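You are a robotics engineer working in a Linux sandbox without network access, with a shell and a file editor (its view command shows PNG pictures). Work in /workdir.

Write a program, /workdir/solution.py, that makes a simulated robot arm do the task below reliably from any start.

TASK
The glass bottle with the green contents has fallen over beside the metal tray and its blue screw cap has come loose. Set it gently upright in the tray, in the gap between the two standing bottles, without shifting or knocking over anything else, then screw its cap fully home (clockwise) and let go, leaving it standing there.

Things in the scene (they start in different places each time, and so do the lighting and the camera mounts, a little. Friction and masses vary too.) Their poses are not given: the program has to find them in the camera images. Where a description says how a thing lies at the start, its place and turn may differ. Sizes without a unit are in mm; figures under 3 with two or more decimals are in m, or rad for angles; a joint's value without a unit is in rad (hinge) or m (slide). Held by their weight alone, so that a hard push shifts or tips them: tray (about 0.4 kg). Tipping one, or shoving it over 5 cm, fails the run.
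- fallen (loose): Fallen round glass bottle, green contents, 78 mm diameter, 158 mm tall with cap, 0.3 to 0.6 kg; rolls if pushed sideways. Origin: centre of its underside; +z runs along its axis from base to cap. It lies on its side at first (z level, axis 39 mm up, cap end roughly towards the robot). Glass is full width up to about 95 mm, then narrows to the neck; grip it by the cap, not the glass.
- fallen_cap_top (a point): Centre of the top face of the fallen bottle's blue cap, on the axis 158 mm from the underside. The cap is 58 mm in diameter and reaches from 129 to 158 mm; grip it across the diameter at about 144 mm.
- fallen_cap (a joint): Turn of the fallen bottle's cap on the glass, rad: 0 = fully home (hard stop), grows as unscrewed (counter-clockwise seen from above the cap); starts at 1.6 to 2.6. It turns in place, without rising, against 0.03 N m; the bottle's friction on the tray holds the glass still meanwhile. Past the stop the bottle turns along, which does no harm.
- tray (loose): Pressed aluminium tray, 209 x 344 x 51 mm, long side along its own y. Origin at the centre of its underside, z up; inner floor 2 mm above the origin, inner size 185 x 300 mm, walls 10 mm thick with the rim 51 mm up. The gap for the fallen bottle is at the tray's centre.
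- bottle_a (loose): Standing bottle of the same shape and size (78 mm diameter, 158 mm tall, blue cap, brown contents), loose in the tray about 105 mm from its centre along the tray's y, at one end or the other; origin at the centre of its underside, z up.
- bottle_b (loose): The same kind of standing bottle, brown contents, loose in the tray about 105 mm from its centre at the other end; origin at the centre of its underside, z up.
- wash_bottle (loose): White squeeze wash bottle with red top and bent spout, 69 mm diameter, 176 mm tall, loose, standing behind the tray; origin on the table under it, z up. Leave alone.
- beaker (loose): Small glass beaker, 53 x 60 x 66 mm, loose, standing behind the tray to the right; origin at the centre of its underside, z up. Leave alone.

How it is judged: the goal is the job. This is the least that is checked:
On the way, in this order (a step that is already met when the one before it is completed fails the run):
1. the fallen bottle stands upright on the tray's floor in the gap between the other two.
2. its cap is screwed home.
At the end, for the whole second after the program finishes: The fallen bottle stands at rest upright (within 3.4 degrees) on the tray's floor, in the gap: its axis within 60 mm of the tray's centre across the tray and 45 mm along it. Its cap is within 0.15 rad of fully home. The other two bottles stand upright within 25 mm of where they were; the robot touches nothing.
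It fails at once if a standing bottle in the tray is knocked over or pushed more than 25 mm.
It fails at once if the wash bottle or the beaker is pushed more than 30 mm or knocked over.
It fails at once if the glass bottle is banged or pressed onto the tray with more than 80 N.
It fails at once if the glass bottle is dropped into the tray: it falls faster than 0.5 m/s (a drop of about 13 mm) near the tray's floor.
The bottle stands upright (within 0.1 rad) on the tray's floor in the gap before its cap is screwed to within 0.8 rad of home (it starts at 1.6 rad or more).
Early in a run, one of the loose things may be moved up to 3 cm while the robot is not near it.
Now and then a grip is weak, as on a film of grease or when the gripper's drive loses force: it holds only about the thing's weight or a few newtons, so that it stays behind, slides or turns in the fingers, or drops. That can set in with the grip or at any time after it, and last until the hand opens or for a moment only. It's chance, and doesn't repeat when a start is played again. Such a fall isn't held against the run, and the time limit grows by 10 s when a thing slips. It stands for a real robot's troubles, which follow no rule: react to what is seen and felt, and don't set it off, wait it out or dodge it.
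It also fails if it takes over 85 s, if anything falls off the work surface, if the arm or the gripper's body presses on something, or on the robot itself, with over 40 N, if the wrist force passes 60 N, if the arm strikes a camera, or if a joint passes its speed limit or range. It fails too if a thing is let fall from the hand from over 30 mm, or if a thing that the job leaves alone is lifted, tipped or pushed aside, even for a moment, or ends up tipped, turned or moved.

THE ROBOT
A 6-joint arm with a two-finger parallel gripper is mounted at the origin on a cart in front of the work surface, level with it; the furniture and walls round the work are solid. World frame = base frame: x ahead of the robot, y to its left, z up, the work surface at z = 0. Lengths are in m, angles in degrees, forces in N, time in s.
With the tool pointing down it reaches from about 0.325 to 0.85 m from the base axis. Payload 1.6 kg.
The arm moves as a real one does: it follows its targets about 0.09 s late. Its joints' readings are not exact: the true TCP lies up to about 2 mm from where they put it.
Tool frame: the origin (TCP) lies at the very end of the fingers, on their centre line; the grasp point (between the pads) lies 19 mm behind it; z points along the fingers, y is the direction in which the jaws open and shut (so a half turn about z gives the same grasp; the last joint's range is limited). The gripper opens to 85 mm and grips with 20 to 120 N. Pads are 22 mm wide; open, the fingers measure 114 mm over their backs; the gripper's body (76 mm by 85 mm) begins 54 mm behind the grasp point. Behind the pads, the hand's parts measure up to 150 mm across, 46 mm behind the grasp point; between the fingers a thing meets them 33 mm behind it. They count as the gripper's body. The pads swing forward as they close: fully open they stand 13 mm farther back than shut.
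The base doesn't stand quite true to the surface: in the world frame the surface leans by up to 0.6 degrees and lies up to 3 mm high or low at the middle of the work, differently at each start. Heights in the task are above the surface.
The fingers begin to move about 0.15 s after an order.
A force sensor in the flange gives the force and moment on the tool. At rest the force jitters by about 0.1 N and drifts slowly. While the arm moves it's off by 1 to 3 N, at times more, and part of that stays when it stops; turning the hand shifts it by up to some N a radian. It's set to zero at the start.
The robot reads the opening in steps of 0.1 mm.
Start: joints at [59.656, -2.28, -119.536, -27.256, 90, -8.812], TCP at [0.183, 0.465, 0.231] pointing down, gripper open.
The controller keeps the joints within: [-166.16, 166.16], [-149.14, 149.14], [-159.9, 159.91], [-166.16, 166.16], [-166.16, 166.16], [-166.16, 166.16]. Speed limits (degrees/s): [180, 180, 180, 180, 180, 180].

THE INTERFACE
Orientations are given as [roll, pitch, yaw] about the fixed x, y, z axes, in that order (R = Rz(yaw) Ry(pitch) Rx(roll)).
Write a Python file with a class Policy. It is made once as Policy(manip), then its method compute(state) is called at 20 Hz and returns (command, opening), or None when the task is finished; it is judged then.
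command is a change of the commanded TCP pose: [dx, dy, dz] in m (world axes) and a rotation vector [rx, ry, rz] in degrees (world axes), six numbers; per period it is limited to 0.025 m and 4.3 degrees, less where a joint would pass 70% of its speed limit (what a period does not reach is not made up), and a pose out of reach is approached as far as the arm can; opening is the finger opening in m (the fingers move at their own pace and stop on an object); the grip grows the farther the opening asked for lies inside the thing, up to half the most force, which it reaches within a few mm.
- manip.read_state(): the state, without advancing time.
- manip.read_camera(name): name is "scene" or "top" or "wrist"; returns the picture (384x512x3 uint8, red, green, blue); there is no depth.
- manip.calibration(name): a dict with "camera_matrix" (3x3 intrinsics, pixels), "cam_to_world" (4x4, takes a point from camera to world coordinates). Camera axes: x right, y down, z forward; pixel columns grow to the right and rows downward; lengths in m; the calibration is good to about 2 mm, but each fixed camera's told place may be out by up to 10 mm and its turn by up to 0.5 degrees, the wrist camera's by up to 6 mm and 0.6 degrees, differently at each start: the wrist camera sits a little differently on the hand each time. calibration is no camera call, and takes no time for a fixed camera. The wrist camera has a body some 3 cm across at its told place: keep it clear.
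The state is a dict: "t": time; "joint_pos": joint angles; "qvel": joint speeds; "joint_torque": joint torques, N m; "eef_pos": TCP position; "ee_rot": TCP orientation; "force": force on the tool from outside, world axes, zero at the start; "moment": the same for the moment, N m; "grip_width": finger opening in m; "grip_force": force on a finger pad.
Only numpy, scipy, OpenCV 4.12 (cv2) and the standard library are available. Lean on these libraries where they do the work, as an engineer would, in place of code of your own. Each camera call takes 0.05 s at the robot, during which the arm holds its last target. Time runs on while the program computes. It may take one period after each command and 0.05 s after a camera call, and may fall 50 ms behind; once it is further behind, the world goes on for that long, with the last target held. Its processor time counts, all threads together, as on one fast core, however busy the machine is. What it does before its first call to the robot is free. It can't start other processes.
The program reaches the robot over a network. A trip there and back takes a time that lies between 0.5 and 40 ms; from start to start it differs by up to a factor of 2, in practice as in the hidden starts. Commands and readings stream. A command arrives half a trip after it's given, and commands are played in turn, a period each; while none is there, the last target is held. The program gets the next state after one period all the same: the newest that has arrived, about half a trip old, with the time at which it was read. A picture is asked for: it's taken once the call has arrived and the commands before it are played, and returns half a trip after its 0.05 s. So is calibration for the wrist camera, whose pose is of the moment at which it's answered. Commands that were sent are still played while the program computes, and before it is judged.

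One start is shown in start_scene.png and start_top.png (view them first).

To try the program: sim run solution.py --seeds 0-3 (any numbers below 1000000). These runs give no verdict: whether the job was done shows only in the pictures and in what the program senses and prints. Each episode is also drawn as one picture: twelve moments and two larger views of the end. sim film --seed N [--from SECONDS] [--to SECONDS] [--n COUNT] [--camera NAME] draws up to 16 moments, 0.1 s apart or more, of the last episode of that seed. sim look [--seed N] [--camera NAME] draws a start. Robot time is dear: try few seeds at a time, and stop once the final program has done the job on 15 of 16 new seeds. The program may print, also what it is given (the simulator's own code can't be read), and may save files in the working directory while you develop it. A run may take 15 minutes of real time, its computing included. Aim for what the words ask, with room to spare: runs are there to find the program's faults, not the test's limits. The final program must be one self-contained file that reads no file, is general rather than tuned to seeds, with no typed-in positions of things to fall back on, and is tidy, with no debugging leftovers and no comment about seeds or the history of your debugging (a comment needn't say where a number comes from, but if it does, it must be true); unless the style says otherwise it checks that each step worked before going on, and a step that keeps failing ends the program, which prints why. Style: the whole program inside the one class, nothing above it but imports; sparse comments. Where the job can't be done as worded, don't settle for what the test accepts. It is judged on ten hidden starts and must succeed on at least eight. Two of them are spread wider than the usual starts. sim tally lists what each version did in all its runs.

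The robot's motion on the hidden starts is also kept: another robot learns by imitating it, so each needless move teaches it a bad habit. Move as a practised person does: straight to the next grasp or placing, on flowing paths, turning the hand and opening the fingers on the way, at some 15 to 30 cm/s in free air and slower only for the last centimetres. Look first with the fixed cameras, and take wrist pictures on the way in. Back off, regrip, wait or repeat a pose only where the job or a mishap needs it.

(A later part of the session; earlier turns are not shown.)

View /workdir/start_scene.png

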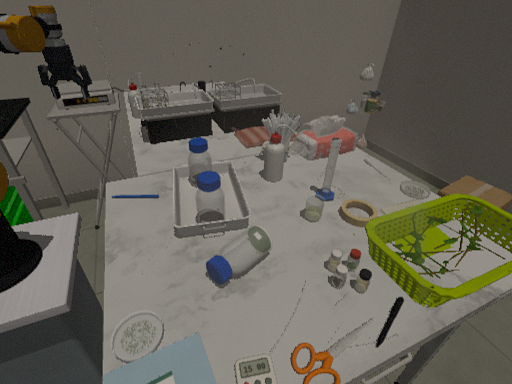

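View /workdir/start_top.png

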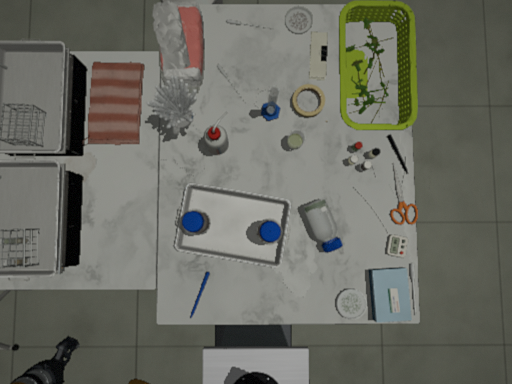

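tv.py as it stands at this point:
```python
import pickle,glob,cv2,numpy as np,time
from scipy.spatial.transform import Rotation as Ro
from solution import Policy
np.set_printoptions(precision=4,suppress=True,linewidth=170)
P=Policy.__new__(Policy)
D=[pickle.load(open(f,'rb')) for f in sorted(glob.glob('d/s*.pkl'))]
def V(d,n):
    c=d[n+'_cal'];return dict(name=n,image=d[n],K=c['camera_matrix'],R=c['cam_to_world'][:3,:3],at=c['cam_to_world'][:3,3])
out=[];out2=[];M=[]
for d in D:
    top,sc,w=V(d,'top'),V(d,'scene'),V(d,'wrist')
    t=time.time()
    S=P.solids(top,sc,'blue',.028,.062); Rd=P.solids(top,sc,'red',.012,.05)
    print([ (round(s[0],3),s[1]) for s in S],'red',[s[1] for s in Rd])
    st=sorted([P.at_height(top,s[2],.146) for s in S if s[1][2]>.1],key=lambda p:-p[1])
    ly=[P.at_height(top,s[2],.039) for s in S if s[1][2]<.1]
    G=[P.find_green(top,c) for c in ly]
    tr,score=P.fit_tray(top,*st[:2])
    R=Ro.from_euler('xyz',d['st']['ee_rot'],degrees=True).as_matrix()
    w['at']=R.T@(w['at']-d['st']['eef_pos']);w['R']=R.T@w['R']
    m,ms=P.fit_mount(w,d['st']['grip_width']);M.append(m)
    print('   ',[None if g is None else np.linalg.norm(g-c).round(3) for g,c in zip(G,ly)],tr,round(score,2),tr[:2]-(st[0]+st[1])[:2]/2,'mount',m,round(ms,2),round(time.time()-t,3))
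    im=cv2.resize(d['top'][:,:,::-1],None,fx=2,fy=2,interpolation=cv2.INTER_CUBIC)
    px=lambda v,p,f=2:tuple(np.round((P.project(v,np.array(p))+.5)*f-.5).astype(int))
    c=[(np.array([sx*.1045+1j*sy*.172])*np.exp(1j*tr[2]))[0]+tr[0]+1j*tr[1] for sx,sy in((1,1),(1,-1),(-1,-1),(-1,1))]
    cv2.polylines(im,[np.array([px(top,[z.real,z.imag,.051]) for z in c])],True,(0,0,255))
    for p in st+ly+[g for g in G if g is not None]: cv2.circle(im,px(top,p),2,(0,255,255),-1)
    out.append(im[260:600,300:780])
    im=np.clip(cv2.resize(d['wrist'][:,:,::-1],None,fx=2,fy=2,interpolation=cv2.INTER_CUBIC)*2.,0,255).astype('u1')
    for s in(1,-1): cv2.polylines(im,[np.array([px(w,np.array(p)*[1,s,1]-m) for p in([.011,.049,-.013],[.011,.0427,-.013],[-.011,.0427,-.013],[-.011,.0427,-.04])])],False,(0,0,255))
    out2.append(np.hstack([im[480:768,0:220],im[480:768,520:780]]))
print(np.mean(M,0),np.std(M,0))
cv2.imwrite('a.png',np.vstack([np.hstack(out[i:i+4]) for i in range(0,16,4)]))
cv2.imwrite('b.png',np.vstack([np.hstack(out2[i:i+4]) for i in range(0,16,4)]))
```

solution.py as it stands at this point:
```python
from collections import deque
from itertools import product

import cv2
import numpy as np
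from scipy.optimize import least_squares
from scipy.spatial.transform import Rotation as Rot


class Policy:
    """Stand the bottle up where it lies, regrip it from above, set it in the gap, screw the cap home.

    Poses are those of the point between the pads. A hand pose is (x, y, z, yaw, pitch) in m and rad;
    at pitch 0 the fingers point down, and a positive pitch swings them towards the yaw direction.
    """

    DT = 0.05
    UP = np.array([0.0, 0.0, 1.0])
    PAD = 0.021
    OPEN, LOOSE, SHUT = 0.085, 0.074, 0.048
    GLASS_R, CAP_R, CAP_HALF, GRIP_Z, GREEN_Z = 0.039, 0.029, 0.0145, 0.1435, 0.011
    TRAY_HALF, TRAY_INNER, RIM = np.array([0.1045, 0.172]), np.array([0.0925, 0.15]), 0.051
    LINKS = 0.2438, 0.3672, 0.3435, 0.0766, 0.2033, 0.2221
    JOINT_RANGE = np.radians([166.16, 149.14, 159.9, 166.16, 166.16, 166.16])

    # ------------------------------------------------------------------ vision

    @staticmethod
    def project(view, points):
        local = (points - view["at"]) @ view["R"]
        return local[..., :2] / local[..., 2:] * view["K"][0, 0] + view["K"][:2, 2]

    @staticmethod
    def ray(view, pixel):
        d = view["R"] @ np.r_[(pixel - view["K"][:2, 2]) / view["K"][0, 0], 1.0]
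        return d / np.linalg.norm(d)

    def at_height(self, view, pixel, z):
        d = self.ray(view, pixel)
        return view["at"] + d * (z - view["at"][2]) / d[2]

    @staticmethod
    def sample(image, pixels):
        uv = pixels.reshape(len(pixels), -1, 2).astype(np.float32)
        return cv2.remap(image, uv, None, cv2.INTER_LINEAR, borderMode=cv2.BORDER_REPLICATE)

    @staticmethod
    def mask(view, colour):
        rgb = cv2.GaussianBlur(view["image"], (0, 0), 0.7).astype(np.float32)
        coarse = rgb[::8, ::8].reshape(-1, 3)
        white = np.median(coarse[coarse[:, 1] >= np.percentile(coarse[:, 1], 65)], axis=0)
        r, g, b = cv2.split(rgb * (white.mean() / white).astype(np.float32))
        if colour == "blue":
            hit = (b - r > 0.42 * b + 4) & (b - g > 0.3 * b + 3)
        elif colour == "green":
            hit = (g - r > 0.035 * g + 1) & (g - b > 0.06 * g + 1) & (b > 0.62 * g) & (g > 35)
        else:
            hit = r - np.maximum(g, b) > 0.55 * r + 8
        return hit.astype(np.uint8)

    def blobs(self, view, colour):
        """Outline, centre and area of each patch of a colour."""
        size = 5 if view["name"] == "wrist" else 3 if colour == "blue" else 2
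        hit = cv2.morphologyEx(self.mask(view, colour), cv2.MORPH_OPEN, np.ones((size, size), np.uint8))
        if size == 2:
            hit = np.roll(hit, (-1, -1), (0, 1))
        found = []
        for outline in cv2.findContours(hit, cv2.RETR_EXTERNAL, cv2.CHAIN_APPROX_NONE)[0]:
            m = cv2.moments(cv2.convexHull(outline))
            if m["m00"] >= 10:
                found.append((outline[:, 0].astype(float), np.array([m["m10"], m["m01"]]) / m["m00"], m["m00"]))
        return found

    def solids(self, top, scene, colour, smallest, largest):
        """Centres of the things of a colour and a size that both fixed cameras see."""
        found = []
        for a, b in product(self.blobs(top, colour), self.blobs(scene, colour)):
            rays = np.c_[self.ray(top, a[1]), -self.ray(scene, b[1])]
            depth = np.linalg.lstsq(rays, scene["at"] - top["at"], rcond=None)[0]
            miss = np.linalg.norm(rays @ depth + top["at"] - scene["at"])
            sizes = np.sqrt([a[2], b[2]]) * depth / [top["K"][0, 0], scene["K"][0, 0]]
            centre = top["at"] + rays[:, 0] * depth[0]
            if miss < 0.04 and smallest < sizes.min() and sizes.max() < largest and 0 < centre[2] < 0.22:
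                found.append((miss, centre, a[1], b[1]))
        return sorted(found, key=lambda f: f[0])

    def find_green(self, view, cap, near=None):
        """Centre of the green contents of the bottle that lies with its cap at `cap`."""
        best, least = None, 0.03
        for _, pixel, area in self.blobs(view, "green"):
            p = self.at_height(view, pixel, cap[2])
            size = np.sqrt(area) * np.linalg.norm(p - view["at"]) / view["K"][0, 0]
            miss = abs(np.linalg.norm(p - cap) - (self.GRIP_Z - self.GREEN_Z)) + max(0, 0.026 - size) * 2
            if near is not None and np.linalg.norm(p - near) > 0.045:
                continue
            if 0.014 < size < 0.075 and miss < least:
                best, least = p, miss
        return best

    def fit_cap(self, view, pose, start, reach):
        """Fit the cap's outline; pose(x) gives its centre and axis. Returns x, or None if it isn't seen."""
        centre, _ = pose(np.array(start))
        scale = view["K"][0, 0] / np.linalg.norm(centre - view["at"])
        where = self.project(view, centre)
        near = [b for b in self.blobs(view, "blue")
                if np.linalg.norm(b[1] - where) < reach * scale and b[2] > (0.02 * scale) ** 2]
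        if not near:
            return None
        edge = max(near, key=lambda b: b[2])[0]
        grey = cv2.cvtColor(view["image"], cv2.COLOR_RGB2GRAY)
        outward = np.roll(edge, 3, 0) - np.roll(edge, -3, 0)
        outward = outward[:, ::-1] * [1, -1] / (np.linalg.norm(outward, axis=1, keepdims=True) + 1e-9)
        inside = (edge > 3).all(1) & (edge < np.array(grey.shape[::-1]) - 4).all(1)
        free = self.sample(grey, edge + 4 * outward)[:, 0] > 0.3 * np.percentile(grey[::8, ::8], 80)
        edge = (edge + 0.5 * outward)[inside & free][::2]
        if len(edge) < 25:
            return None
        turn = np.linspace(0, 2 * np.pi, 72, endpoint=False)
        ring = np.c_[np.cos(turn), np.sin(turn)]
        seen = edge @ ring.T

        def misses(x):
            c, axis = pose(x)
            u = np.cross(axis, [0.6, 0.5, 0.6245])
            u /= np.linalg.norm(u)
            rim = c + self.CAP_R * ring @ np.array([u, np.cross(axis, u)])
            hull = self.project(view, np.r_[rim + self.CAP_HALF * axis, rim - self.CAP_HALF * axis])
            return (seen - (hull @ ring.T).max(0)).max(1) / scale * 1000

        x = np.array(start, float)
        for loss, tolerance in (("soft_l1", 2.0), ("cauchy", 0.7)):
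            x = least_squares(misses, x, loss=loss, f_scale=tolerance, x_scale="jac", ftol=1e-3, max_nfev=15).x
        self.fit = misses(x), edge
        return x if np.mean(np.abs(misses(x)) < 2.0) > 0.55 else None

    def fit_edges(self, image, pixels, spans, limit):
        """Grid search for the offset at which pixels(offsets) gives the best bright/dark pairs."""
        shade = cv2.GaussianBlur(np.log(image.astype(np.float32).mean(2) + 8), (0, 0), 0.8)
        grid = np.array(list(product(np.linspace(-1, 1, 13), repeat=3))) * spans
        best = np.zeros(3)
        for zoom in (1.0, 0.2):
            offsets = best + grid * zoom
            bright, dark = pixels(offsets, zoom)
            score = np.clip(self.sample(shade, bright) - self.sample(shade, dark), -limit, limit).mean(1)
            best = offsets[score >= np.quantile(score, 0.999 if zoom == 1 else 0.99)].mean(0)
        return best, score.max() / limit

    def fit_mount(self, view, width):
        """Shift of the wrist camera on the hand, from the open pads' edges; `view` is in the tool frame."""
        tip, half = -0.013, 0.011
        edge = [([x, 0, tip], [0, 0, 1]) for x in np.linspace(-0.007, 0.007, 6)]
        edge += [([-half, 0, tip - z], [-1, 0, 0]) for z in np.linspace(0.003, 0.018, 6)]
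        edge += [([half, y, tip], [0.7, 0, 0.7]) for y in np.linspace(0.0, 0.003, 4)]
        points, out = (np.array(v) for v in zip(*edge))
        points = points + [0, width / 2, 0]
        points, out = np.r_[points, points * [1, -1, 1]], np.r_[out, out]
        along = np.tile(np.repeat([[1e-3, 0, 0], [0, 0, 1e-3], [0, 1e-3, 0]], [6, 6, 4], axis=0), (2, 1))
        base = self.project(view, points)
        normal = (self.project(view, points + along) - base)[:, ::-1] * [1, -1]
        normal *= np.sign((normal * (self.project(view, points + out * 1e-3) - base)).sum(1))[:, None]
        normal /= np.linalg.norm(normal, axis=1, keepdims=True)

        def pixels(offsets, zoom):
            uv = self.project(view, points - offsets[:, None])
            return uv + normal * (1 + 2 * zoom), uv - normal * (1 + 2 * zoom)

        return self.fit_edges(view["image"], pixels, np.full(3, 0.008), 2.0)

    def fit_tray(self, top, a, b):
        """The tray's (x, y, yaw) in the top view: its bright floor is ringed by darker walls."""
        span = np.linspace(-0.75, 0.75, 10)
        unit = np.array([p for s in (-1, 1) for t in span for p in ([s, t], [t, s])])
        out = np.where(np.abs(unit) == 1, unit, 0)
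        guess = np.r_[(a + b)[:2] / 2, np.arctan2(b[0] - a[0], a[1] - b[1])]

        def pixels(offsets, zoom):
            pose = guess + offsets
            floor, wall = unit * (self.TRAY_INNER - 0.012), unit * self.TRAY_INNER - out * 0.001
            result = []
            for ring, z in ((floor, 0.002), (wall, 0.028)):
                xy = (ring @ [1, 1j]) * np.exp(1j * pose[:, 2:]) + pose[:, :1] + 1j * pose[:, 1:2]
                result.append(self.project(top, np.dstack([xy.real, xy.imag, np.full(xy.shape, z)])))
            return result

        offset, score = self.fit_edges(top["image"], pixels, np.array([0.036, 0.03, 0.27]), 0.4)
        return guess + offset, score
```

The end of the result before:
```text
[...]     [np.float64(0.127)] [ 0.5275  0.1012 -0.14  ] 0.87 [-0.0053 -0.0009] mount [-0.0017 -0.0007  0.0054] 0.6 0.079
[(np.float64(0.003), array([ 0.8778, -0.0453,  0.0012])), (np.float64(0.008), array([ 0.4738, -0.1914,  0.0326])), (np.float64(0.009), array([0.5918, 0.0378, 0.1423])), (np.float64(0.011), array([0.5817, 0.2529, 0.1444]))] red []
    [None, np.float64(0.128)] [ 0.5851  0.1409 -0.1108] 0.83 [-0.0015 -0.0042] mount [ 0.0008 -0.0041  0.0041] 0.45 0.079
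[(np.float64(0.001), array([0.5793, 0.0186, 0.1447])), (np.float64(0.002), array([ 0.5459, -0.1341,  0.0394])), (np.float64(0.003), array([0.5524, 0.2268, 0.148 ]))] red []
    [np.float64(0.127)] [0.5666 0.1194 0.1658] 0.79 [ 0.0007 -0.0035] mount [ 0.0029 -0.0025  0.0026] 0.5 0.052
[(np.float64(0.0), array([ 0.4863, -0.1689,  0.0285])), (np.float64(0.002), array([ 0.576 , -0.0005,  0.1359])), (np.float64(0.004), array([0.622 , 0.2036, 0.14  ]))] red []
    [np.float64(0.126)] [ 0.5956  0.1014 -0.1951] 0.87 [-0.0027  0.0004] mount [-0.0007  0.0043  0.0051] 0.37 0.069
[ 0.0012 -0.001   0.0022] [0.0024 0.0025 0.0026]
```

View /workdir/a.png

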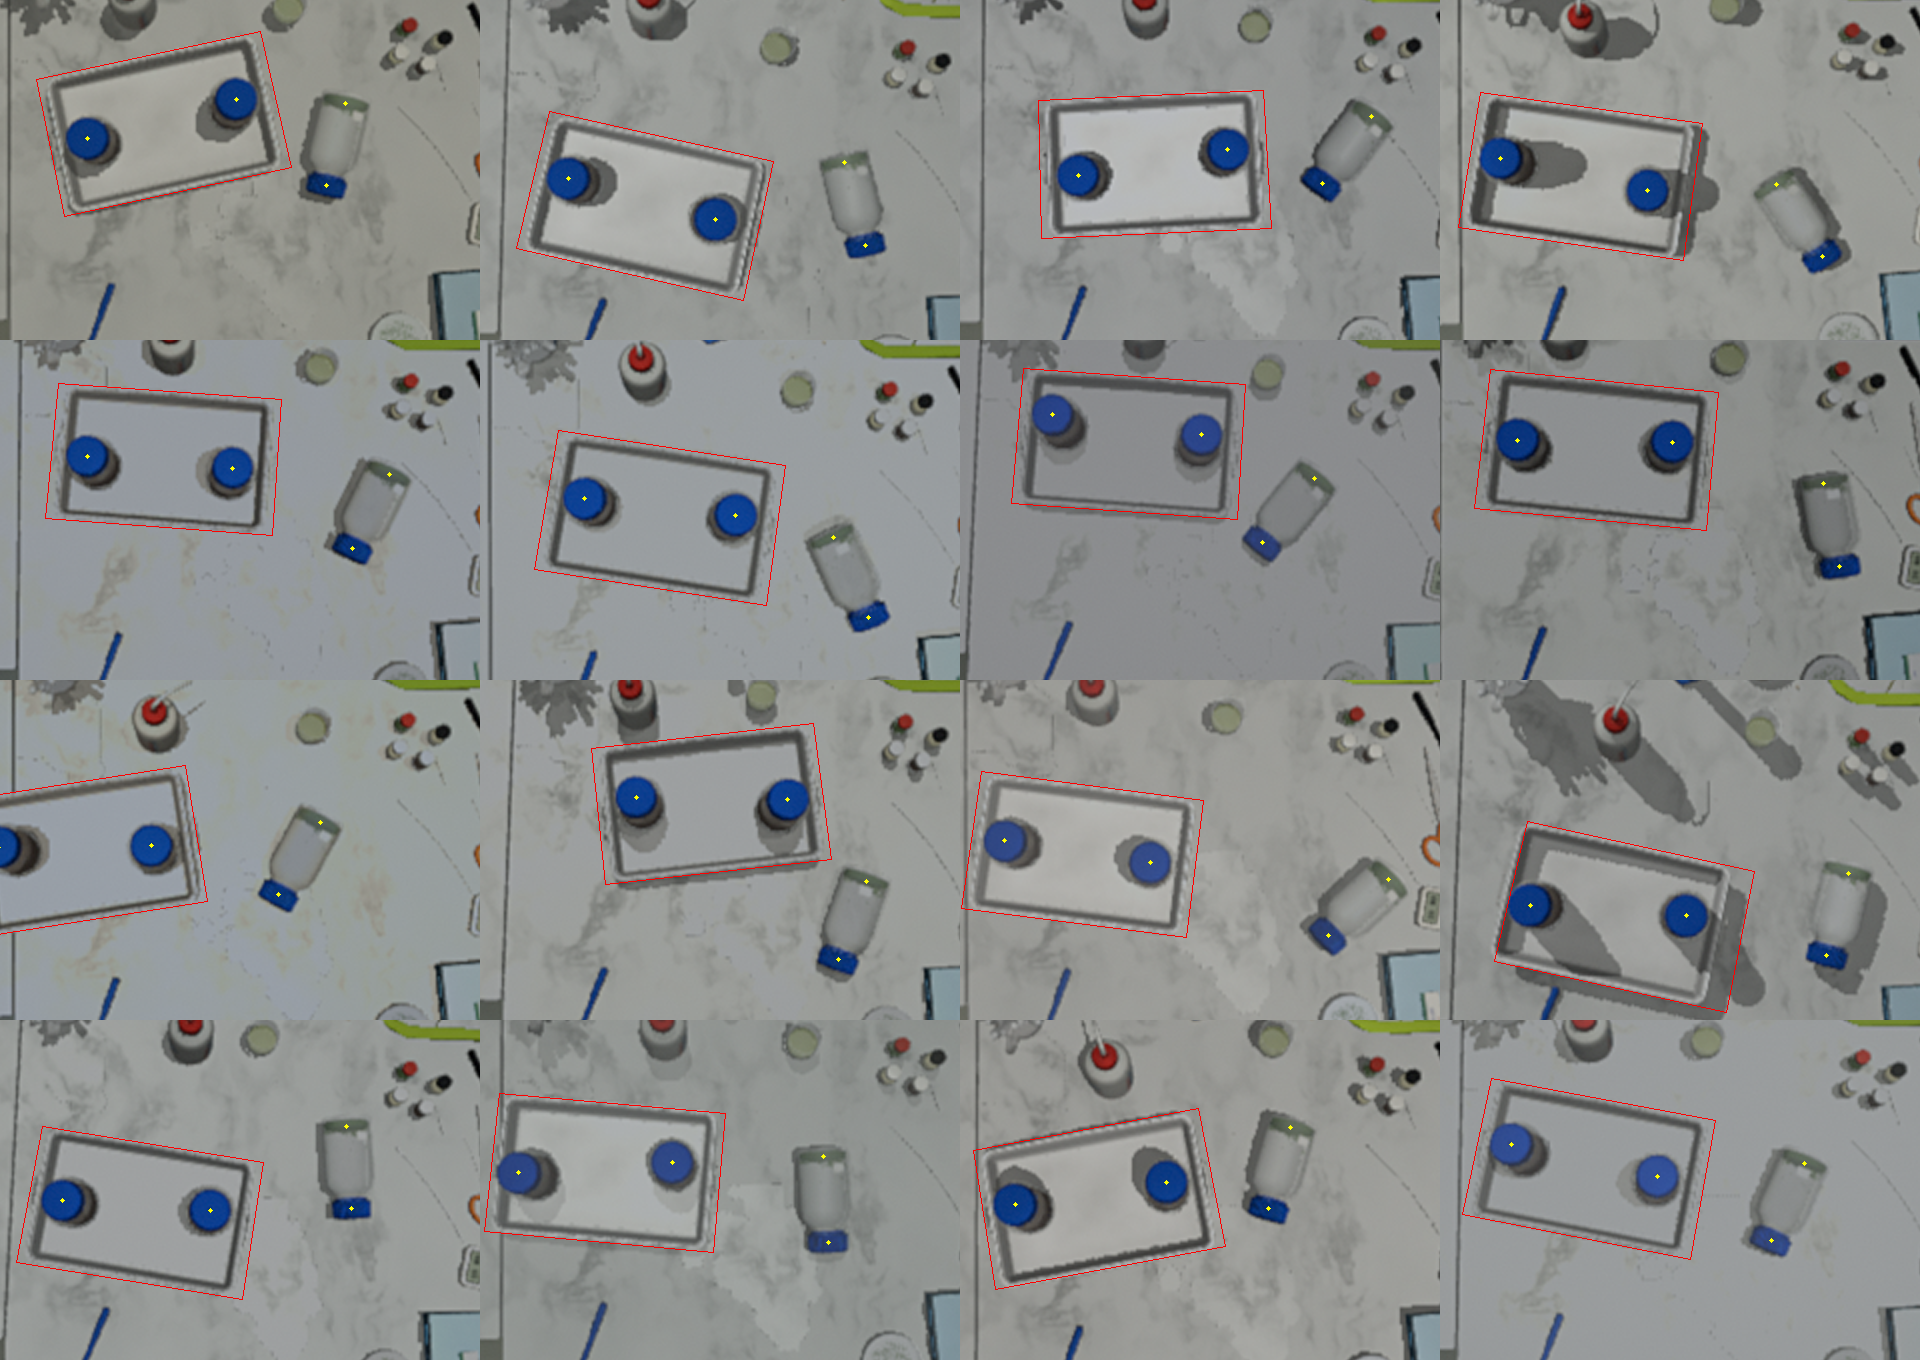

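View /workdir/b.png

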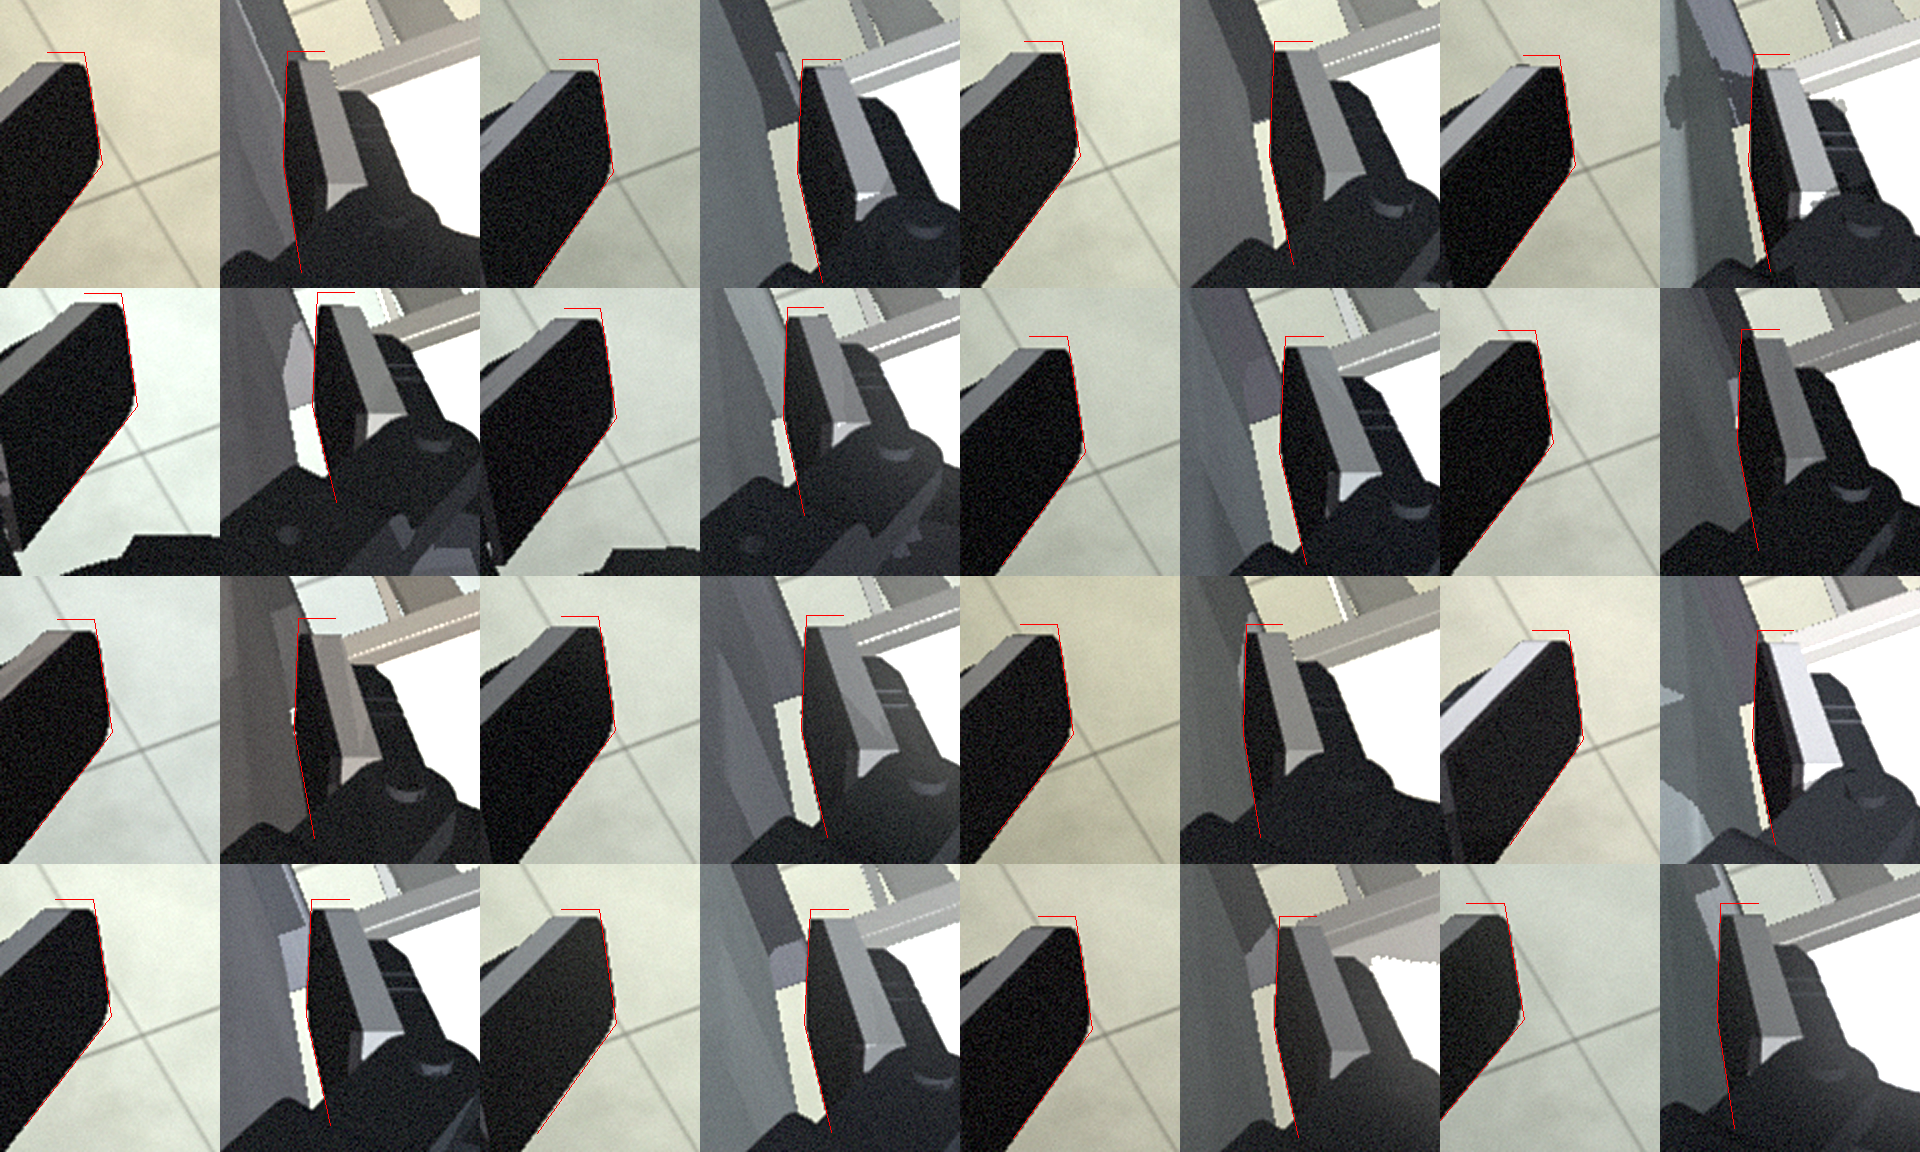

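```bash
cd /workdir; python3 - <<'E'
s=open('solution.py').read()
s=s.replace("0.1435, 0.011","0.1435, 0.016")
s=s.replace("edge += [([half, y, tip], [0.7, 0, 0.7]) for y in np.linspace(0.0, 0.003, 4)]","edge += [([half - 0.0015, y, tip], [0.7, 0, 0.7]) for y in np.linspace(0.001, 0.003, 4)]")
s=s.replace("tip, half = -0.013, 0.011","tip, half = -0.014, 0.011")
s=s.replace("hit = r - np.maximum(g, b) > 0.55 * r + 8","hit = (r - np.maximum(g, b) > 0.4 * r + 6) & (g - b < 0.15 * r)")
s=s.replace('''            floor, wall = unit * (self.TRAY_INNER - 0.012), unit * self.TRAY_INNER - out * 0.001
            result = []
            for ring, z in ((floor, 0.002), (wall, 0.028)):
                xy = (ring @ [1, 1j]) * np.exp(1j * pose[:, 2:]) + pose[:, :1] + 1j * pose[:, 1:2]
                result.append(self.project(top, np.dstack([xy.real, xy.imag, np.full(xy.shape, z)])))
            return result
''','''            rings = []
            for grow, z in ((-0.012, 0.002), (0.007, self.RIM), (-0.001, 0.028)):
                ring = (unit * self.TRAY_INNER + out * grow) @ [1, 1j]
                xy = ring * np.exp(1j * pose[:, 2:]) + pose[:, :1] + 1j * pose[:, 1:2]
                rings.append(self.project(top, np.dstack([xy.real, xy.imag, np.full(xy.shape, z)])))
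            floor, rim, wall = rings
            return np.hstack([floor, rim]), np.hstack([wall, wall])
''')
s=s.replace("its bright floor is ringed by darker walls","its walls are darker than its floor and rim")
s=s.replace('''        return sorted(found, key=lambda f: f[0])
''','''        unique = []
        for f in sorted(found, key=lambda f: f[0]):
            if not any((f[2] == u[2]).all() or (f[3] == u[3]).all() for u in unique):
                unique.append(f)
        return unique
''')
open('solution.py','w').write(s)
E
sed -i 's/\[.011,.049,-.013\],\[.011,.0427,-.013\],\[-.011,.0427,-.013\]/[.0095,.049,-.014],[.0095,.0427,-.014],[-.011,.0427,-.014]/; s/(round(s\[0\],3),s\[1\])/s[1]/' tv.py; python3 tv.py; python3 -c "
import cv2,numpy as np
a=cv2.imread('a.png');b=cv2.imread('b.png');cv2.imwrite('a.png',np.vstack([a[680:],b[:576]]))"
```

View /workdir/a.png

```text
[array([0.5852, 0.1748, 0.1379]), array([ 0.5141, -0.172 ,  0.0257]), array([ 0.6366, -0.033 ,  0.1355])] red [array([0.798 , 0.1156, 0.145 ]), array([ 0.754 , -0.3032,  0.0365])]
    [np.float64(0.127)] [0.6118 0.0725 0.2017] 0.81 [0.0016 0.0018] mount [0.0032 0.0029 0.0016] 0.53 0.097
[array([ 0.466 , -0.2461,  0.0428]), array([ 0.5046, -0.019 ,  0.1531]), array([0.5605, 0.1828, 0.1574])] red [array([ 0.7625, -0.3155,  0.0526]), array([0.8163, 0.0737, 0.1626])]
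    [np.float64(0.127)] [ 0.5255  0.0816 -0.2166] 0.79 [-0.0073 -0.0009] mount [ 0.0039 -0.003   0.0027] 0.6 0.061
[array([ 0.8773, -0.0574,  0.0094]), array([0.5444, 0.1295, 0.1402]), array([ 0.578, -0.082,  0.142]), array([ 0.5317, -0.232 ,  0.0377])] red [array([0.7958, 0.0331, 0.1539]), array([ 0.7591, -0.3218,  0.0536])]
    [None, np.float64(0.128)] [0.5656 0.0245 0.0381] 0.85 [0.0046 0.0009] mount [ 0.0002 -0.0014  0.0034] 0.6 0.075
[array([ 0.4228, -0.252 ,  0.034 ]), array([0.5279, 0.0093, 0.1429]), array([0.5794, 0.2158, 0.1478])] red [array([0.778 , 0.0985, 0.155 ]), array([ 0.7684, -0.3155,  0.0449])]
    [np.float64(0.127)] [ 0.5563  0.1117 -0.1784] 0.82 [ 0.0027 -0.001 ] mount [ 0.0049 -0.0019 -0.0004] 0.65 0.081
[array([0.6382, 0.1736, 0.1434]), array([ 0.6166, -0.0324,  0.1415]), array([ 0.501 , -0.2156,  0.0339]), array([ 0.871 , -0.0503,  0.0043])] red [array([0.8158, 0.0524, 0.1518]), array([ 0.7556, -0.3145,  0.0466])]
    [np.float64(0.127), None] [ 0.6438  0.0681 -0.1015] 0.93 [ 0.0167 -0.0023] mount [-0.0038 -0.0025 -0.0023] 0.75 0.084
[array([0.5931, 0.1429, 0.1499]), array([ 0.5635, -0.0628,  0.1493]), array([ 0.4112, -0.2603,  0.0435])] red [array([0.784 , 0.0598, 0.1585]), array([ 0.7471, -0.3086,  0.0556])]
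    [np.float64(0.127)] [ 0.5685  0.0411 -0.1919] 0.9 [-0.01    0.0009] mount [-0.0002 -0.0012 -0.004 ] 0.63 0.074
[array([ 0.6556, -0.0531,  0.1565]), array([0.6792, 0.1597, 0.1553]), array([ 0.5065, -0.1529,  0.0522])] red [array([0.8239, 0.0357, 0.1646]), array([ 0.7596, -0.3163,  0.0655])]
    [np.float64(0.128)] [ 0.6539  0.0537 -0.0496] 0.72 [-0.0148  0.    ] mount [ 0.0008 -0.003   0.0051] 0.72 0.061
[array([0.6484, 0.164 , 0.1474]), array([ 0.8817, -0.0491,  0.0039]), array([ 0.6433, -0.0498,  0.1443]), array([ 0.4656, -0.3022,  0.0402])] red [array([0.8206, 0.1048, 0.1548]), array([ 0.7638, -0.3153,  0.0465])]
    [None, np.float64(0.127)] [ 0.6452  0.0574 -0.1158] 0.87 [-0.0007  0.0002] mount [0.0011 0.0005 0.0019] 0.61 0.064
[array([ 0.4971, -0.11  ,  0.0415]), array([0.57  , 0.0755, 0.1448]), array([0.5745, 0.2899, 0.1433])] red [array([0.759 , 0.0677, 0.1539]), array([ 0.7575, -0.3182,  0.0579])]
    [np.float64(0.129)] [0.5721 0.1822 0.1252] 0.87 [ 0.0001 -0.0002] mount [0.0018 0.0011 0.0013] 0.58 0.062
[array([ 0.6363, -0.1189,  0.145 ]), array([0.6374, 0.096 , 0.1472]), array([ 0.4071, -0.2051,  0.0393])] red [array([ 0.7705, -0.3118,  0.0457]), array([0.7953, 0.1059, 0.1577])]
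    [np.float64(0.126)] [ 0.6414 -0.0117  0.121 ] 0.77 [ 0.0045 -0.0004] mount [ 0.0007 -0.0035  0.002 ] 0.58 0.063
[array([0.5721, 0.2181, 0.1575]), array([0.5355, 0.0156, 0.1541]), array([ 0.4198, -0.2503,  0.0467]), array([ 0.8722, -0.0461,  0.01  ])] red [array([0.7906, 0.0915, 0.1624]), array([ 0.7572, -0.3092,  0.0536])]
    [np.float64(0.126), None] [ 0.5544  0.118  -0.1572] 0.83 [0.0002 0.0001] mount [ 0.0043  0.0027 -0.0021] 0.58 0.064
[array([0.4875, 0.1689, 0.1364]), array([ 0.4754, -0.0456,  0.1367]), array([ 0.4196, -0.26  ,  0.0311])] red [array([0.7462, 0.0548, 0.1456]), array([ 0.7485, -0.3159,  0.0448])]
    [np.float64(0.126)] [ 0.4796  0.0596 -0.2069] 0.77 [-0.0019 -0.0018] mount [ 0.0054 -0.0028 -0.0019] 0.59 0.06
[array([0.5378, 0.2077, 0.1345]), array([ 0.5283, -0.0016,  0.1473]), array([ 0.5414, -0.2221,  0.026 ])] red [array([0.798 , 0.0328, 0.1472]), array([ 0.76  , -0.3101,  0.0433])]
    [np.float64(0.127)] [ 0.5292  0.1018 -0.1469] 0.94 [-0.0035 -0.0003] mount [-0.0015 -0.0007  0.0043] 0.73 0.069
[array([ 0.8778, -0.0453,  0.0012]), array([ 0.4738, -0.1914,  0.0326]), array([0.5918, 0.0378, 0.1423]), array([0.5817, 0.2529, 0.1444])] red [array([ 0.7697, -0.3126,  0.0421]), array([0.794 , 0.0488, 0.1509])]
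    [None, np.float64(0.128)] [ 0.5862  0.1416 -0.1083] 0.78 [-0.0004 -0.0035] mount [ 0.0008 -0.0041  0.0028] 0.53 0.084
[array([0.5793, 0.0186, 0.1447]), array([ 0.5459, -0.1341,  0.0394]), array([0.5524, 0.2268, 0.148 ])] red [array([0.7558, 0.1014, 0.1562]), array([ 0.7597, -0.3041,  0.0509])]
    [np.float64(0.127)] [0.5654 0.1205 0.165 ] 0.84 [-0.0005 -0.0024] mount [ 0.0031 -0.0025  0.0018] 0.63 0.073
[array([ 0.4863, -0.1689,  0.0285]), array([ 0.576 , -0.0005,  0.1359]), array([0.622 , 0.2036, 0.14  ])] red [array([ 0.7623, -0.3127,  0.0321]), array([0.7999, 0.102 , 0.1468])]
    [np.float64(0.126)] [ 0.5964  0.1015 -0.1966] 0.87 [-0.0018  0.0005] mount [-0.0004  0.0044  0.0042] 0.44 0.075
[ 0.0015 -0.0009  0.0013] [0.0024 0.0025 0.0026]
```

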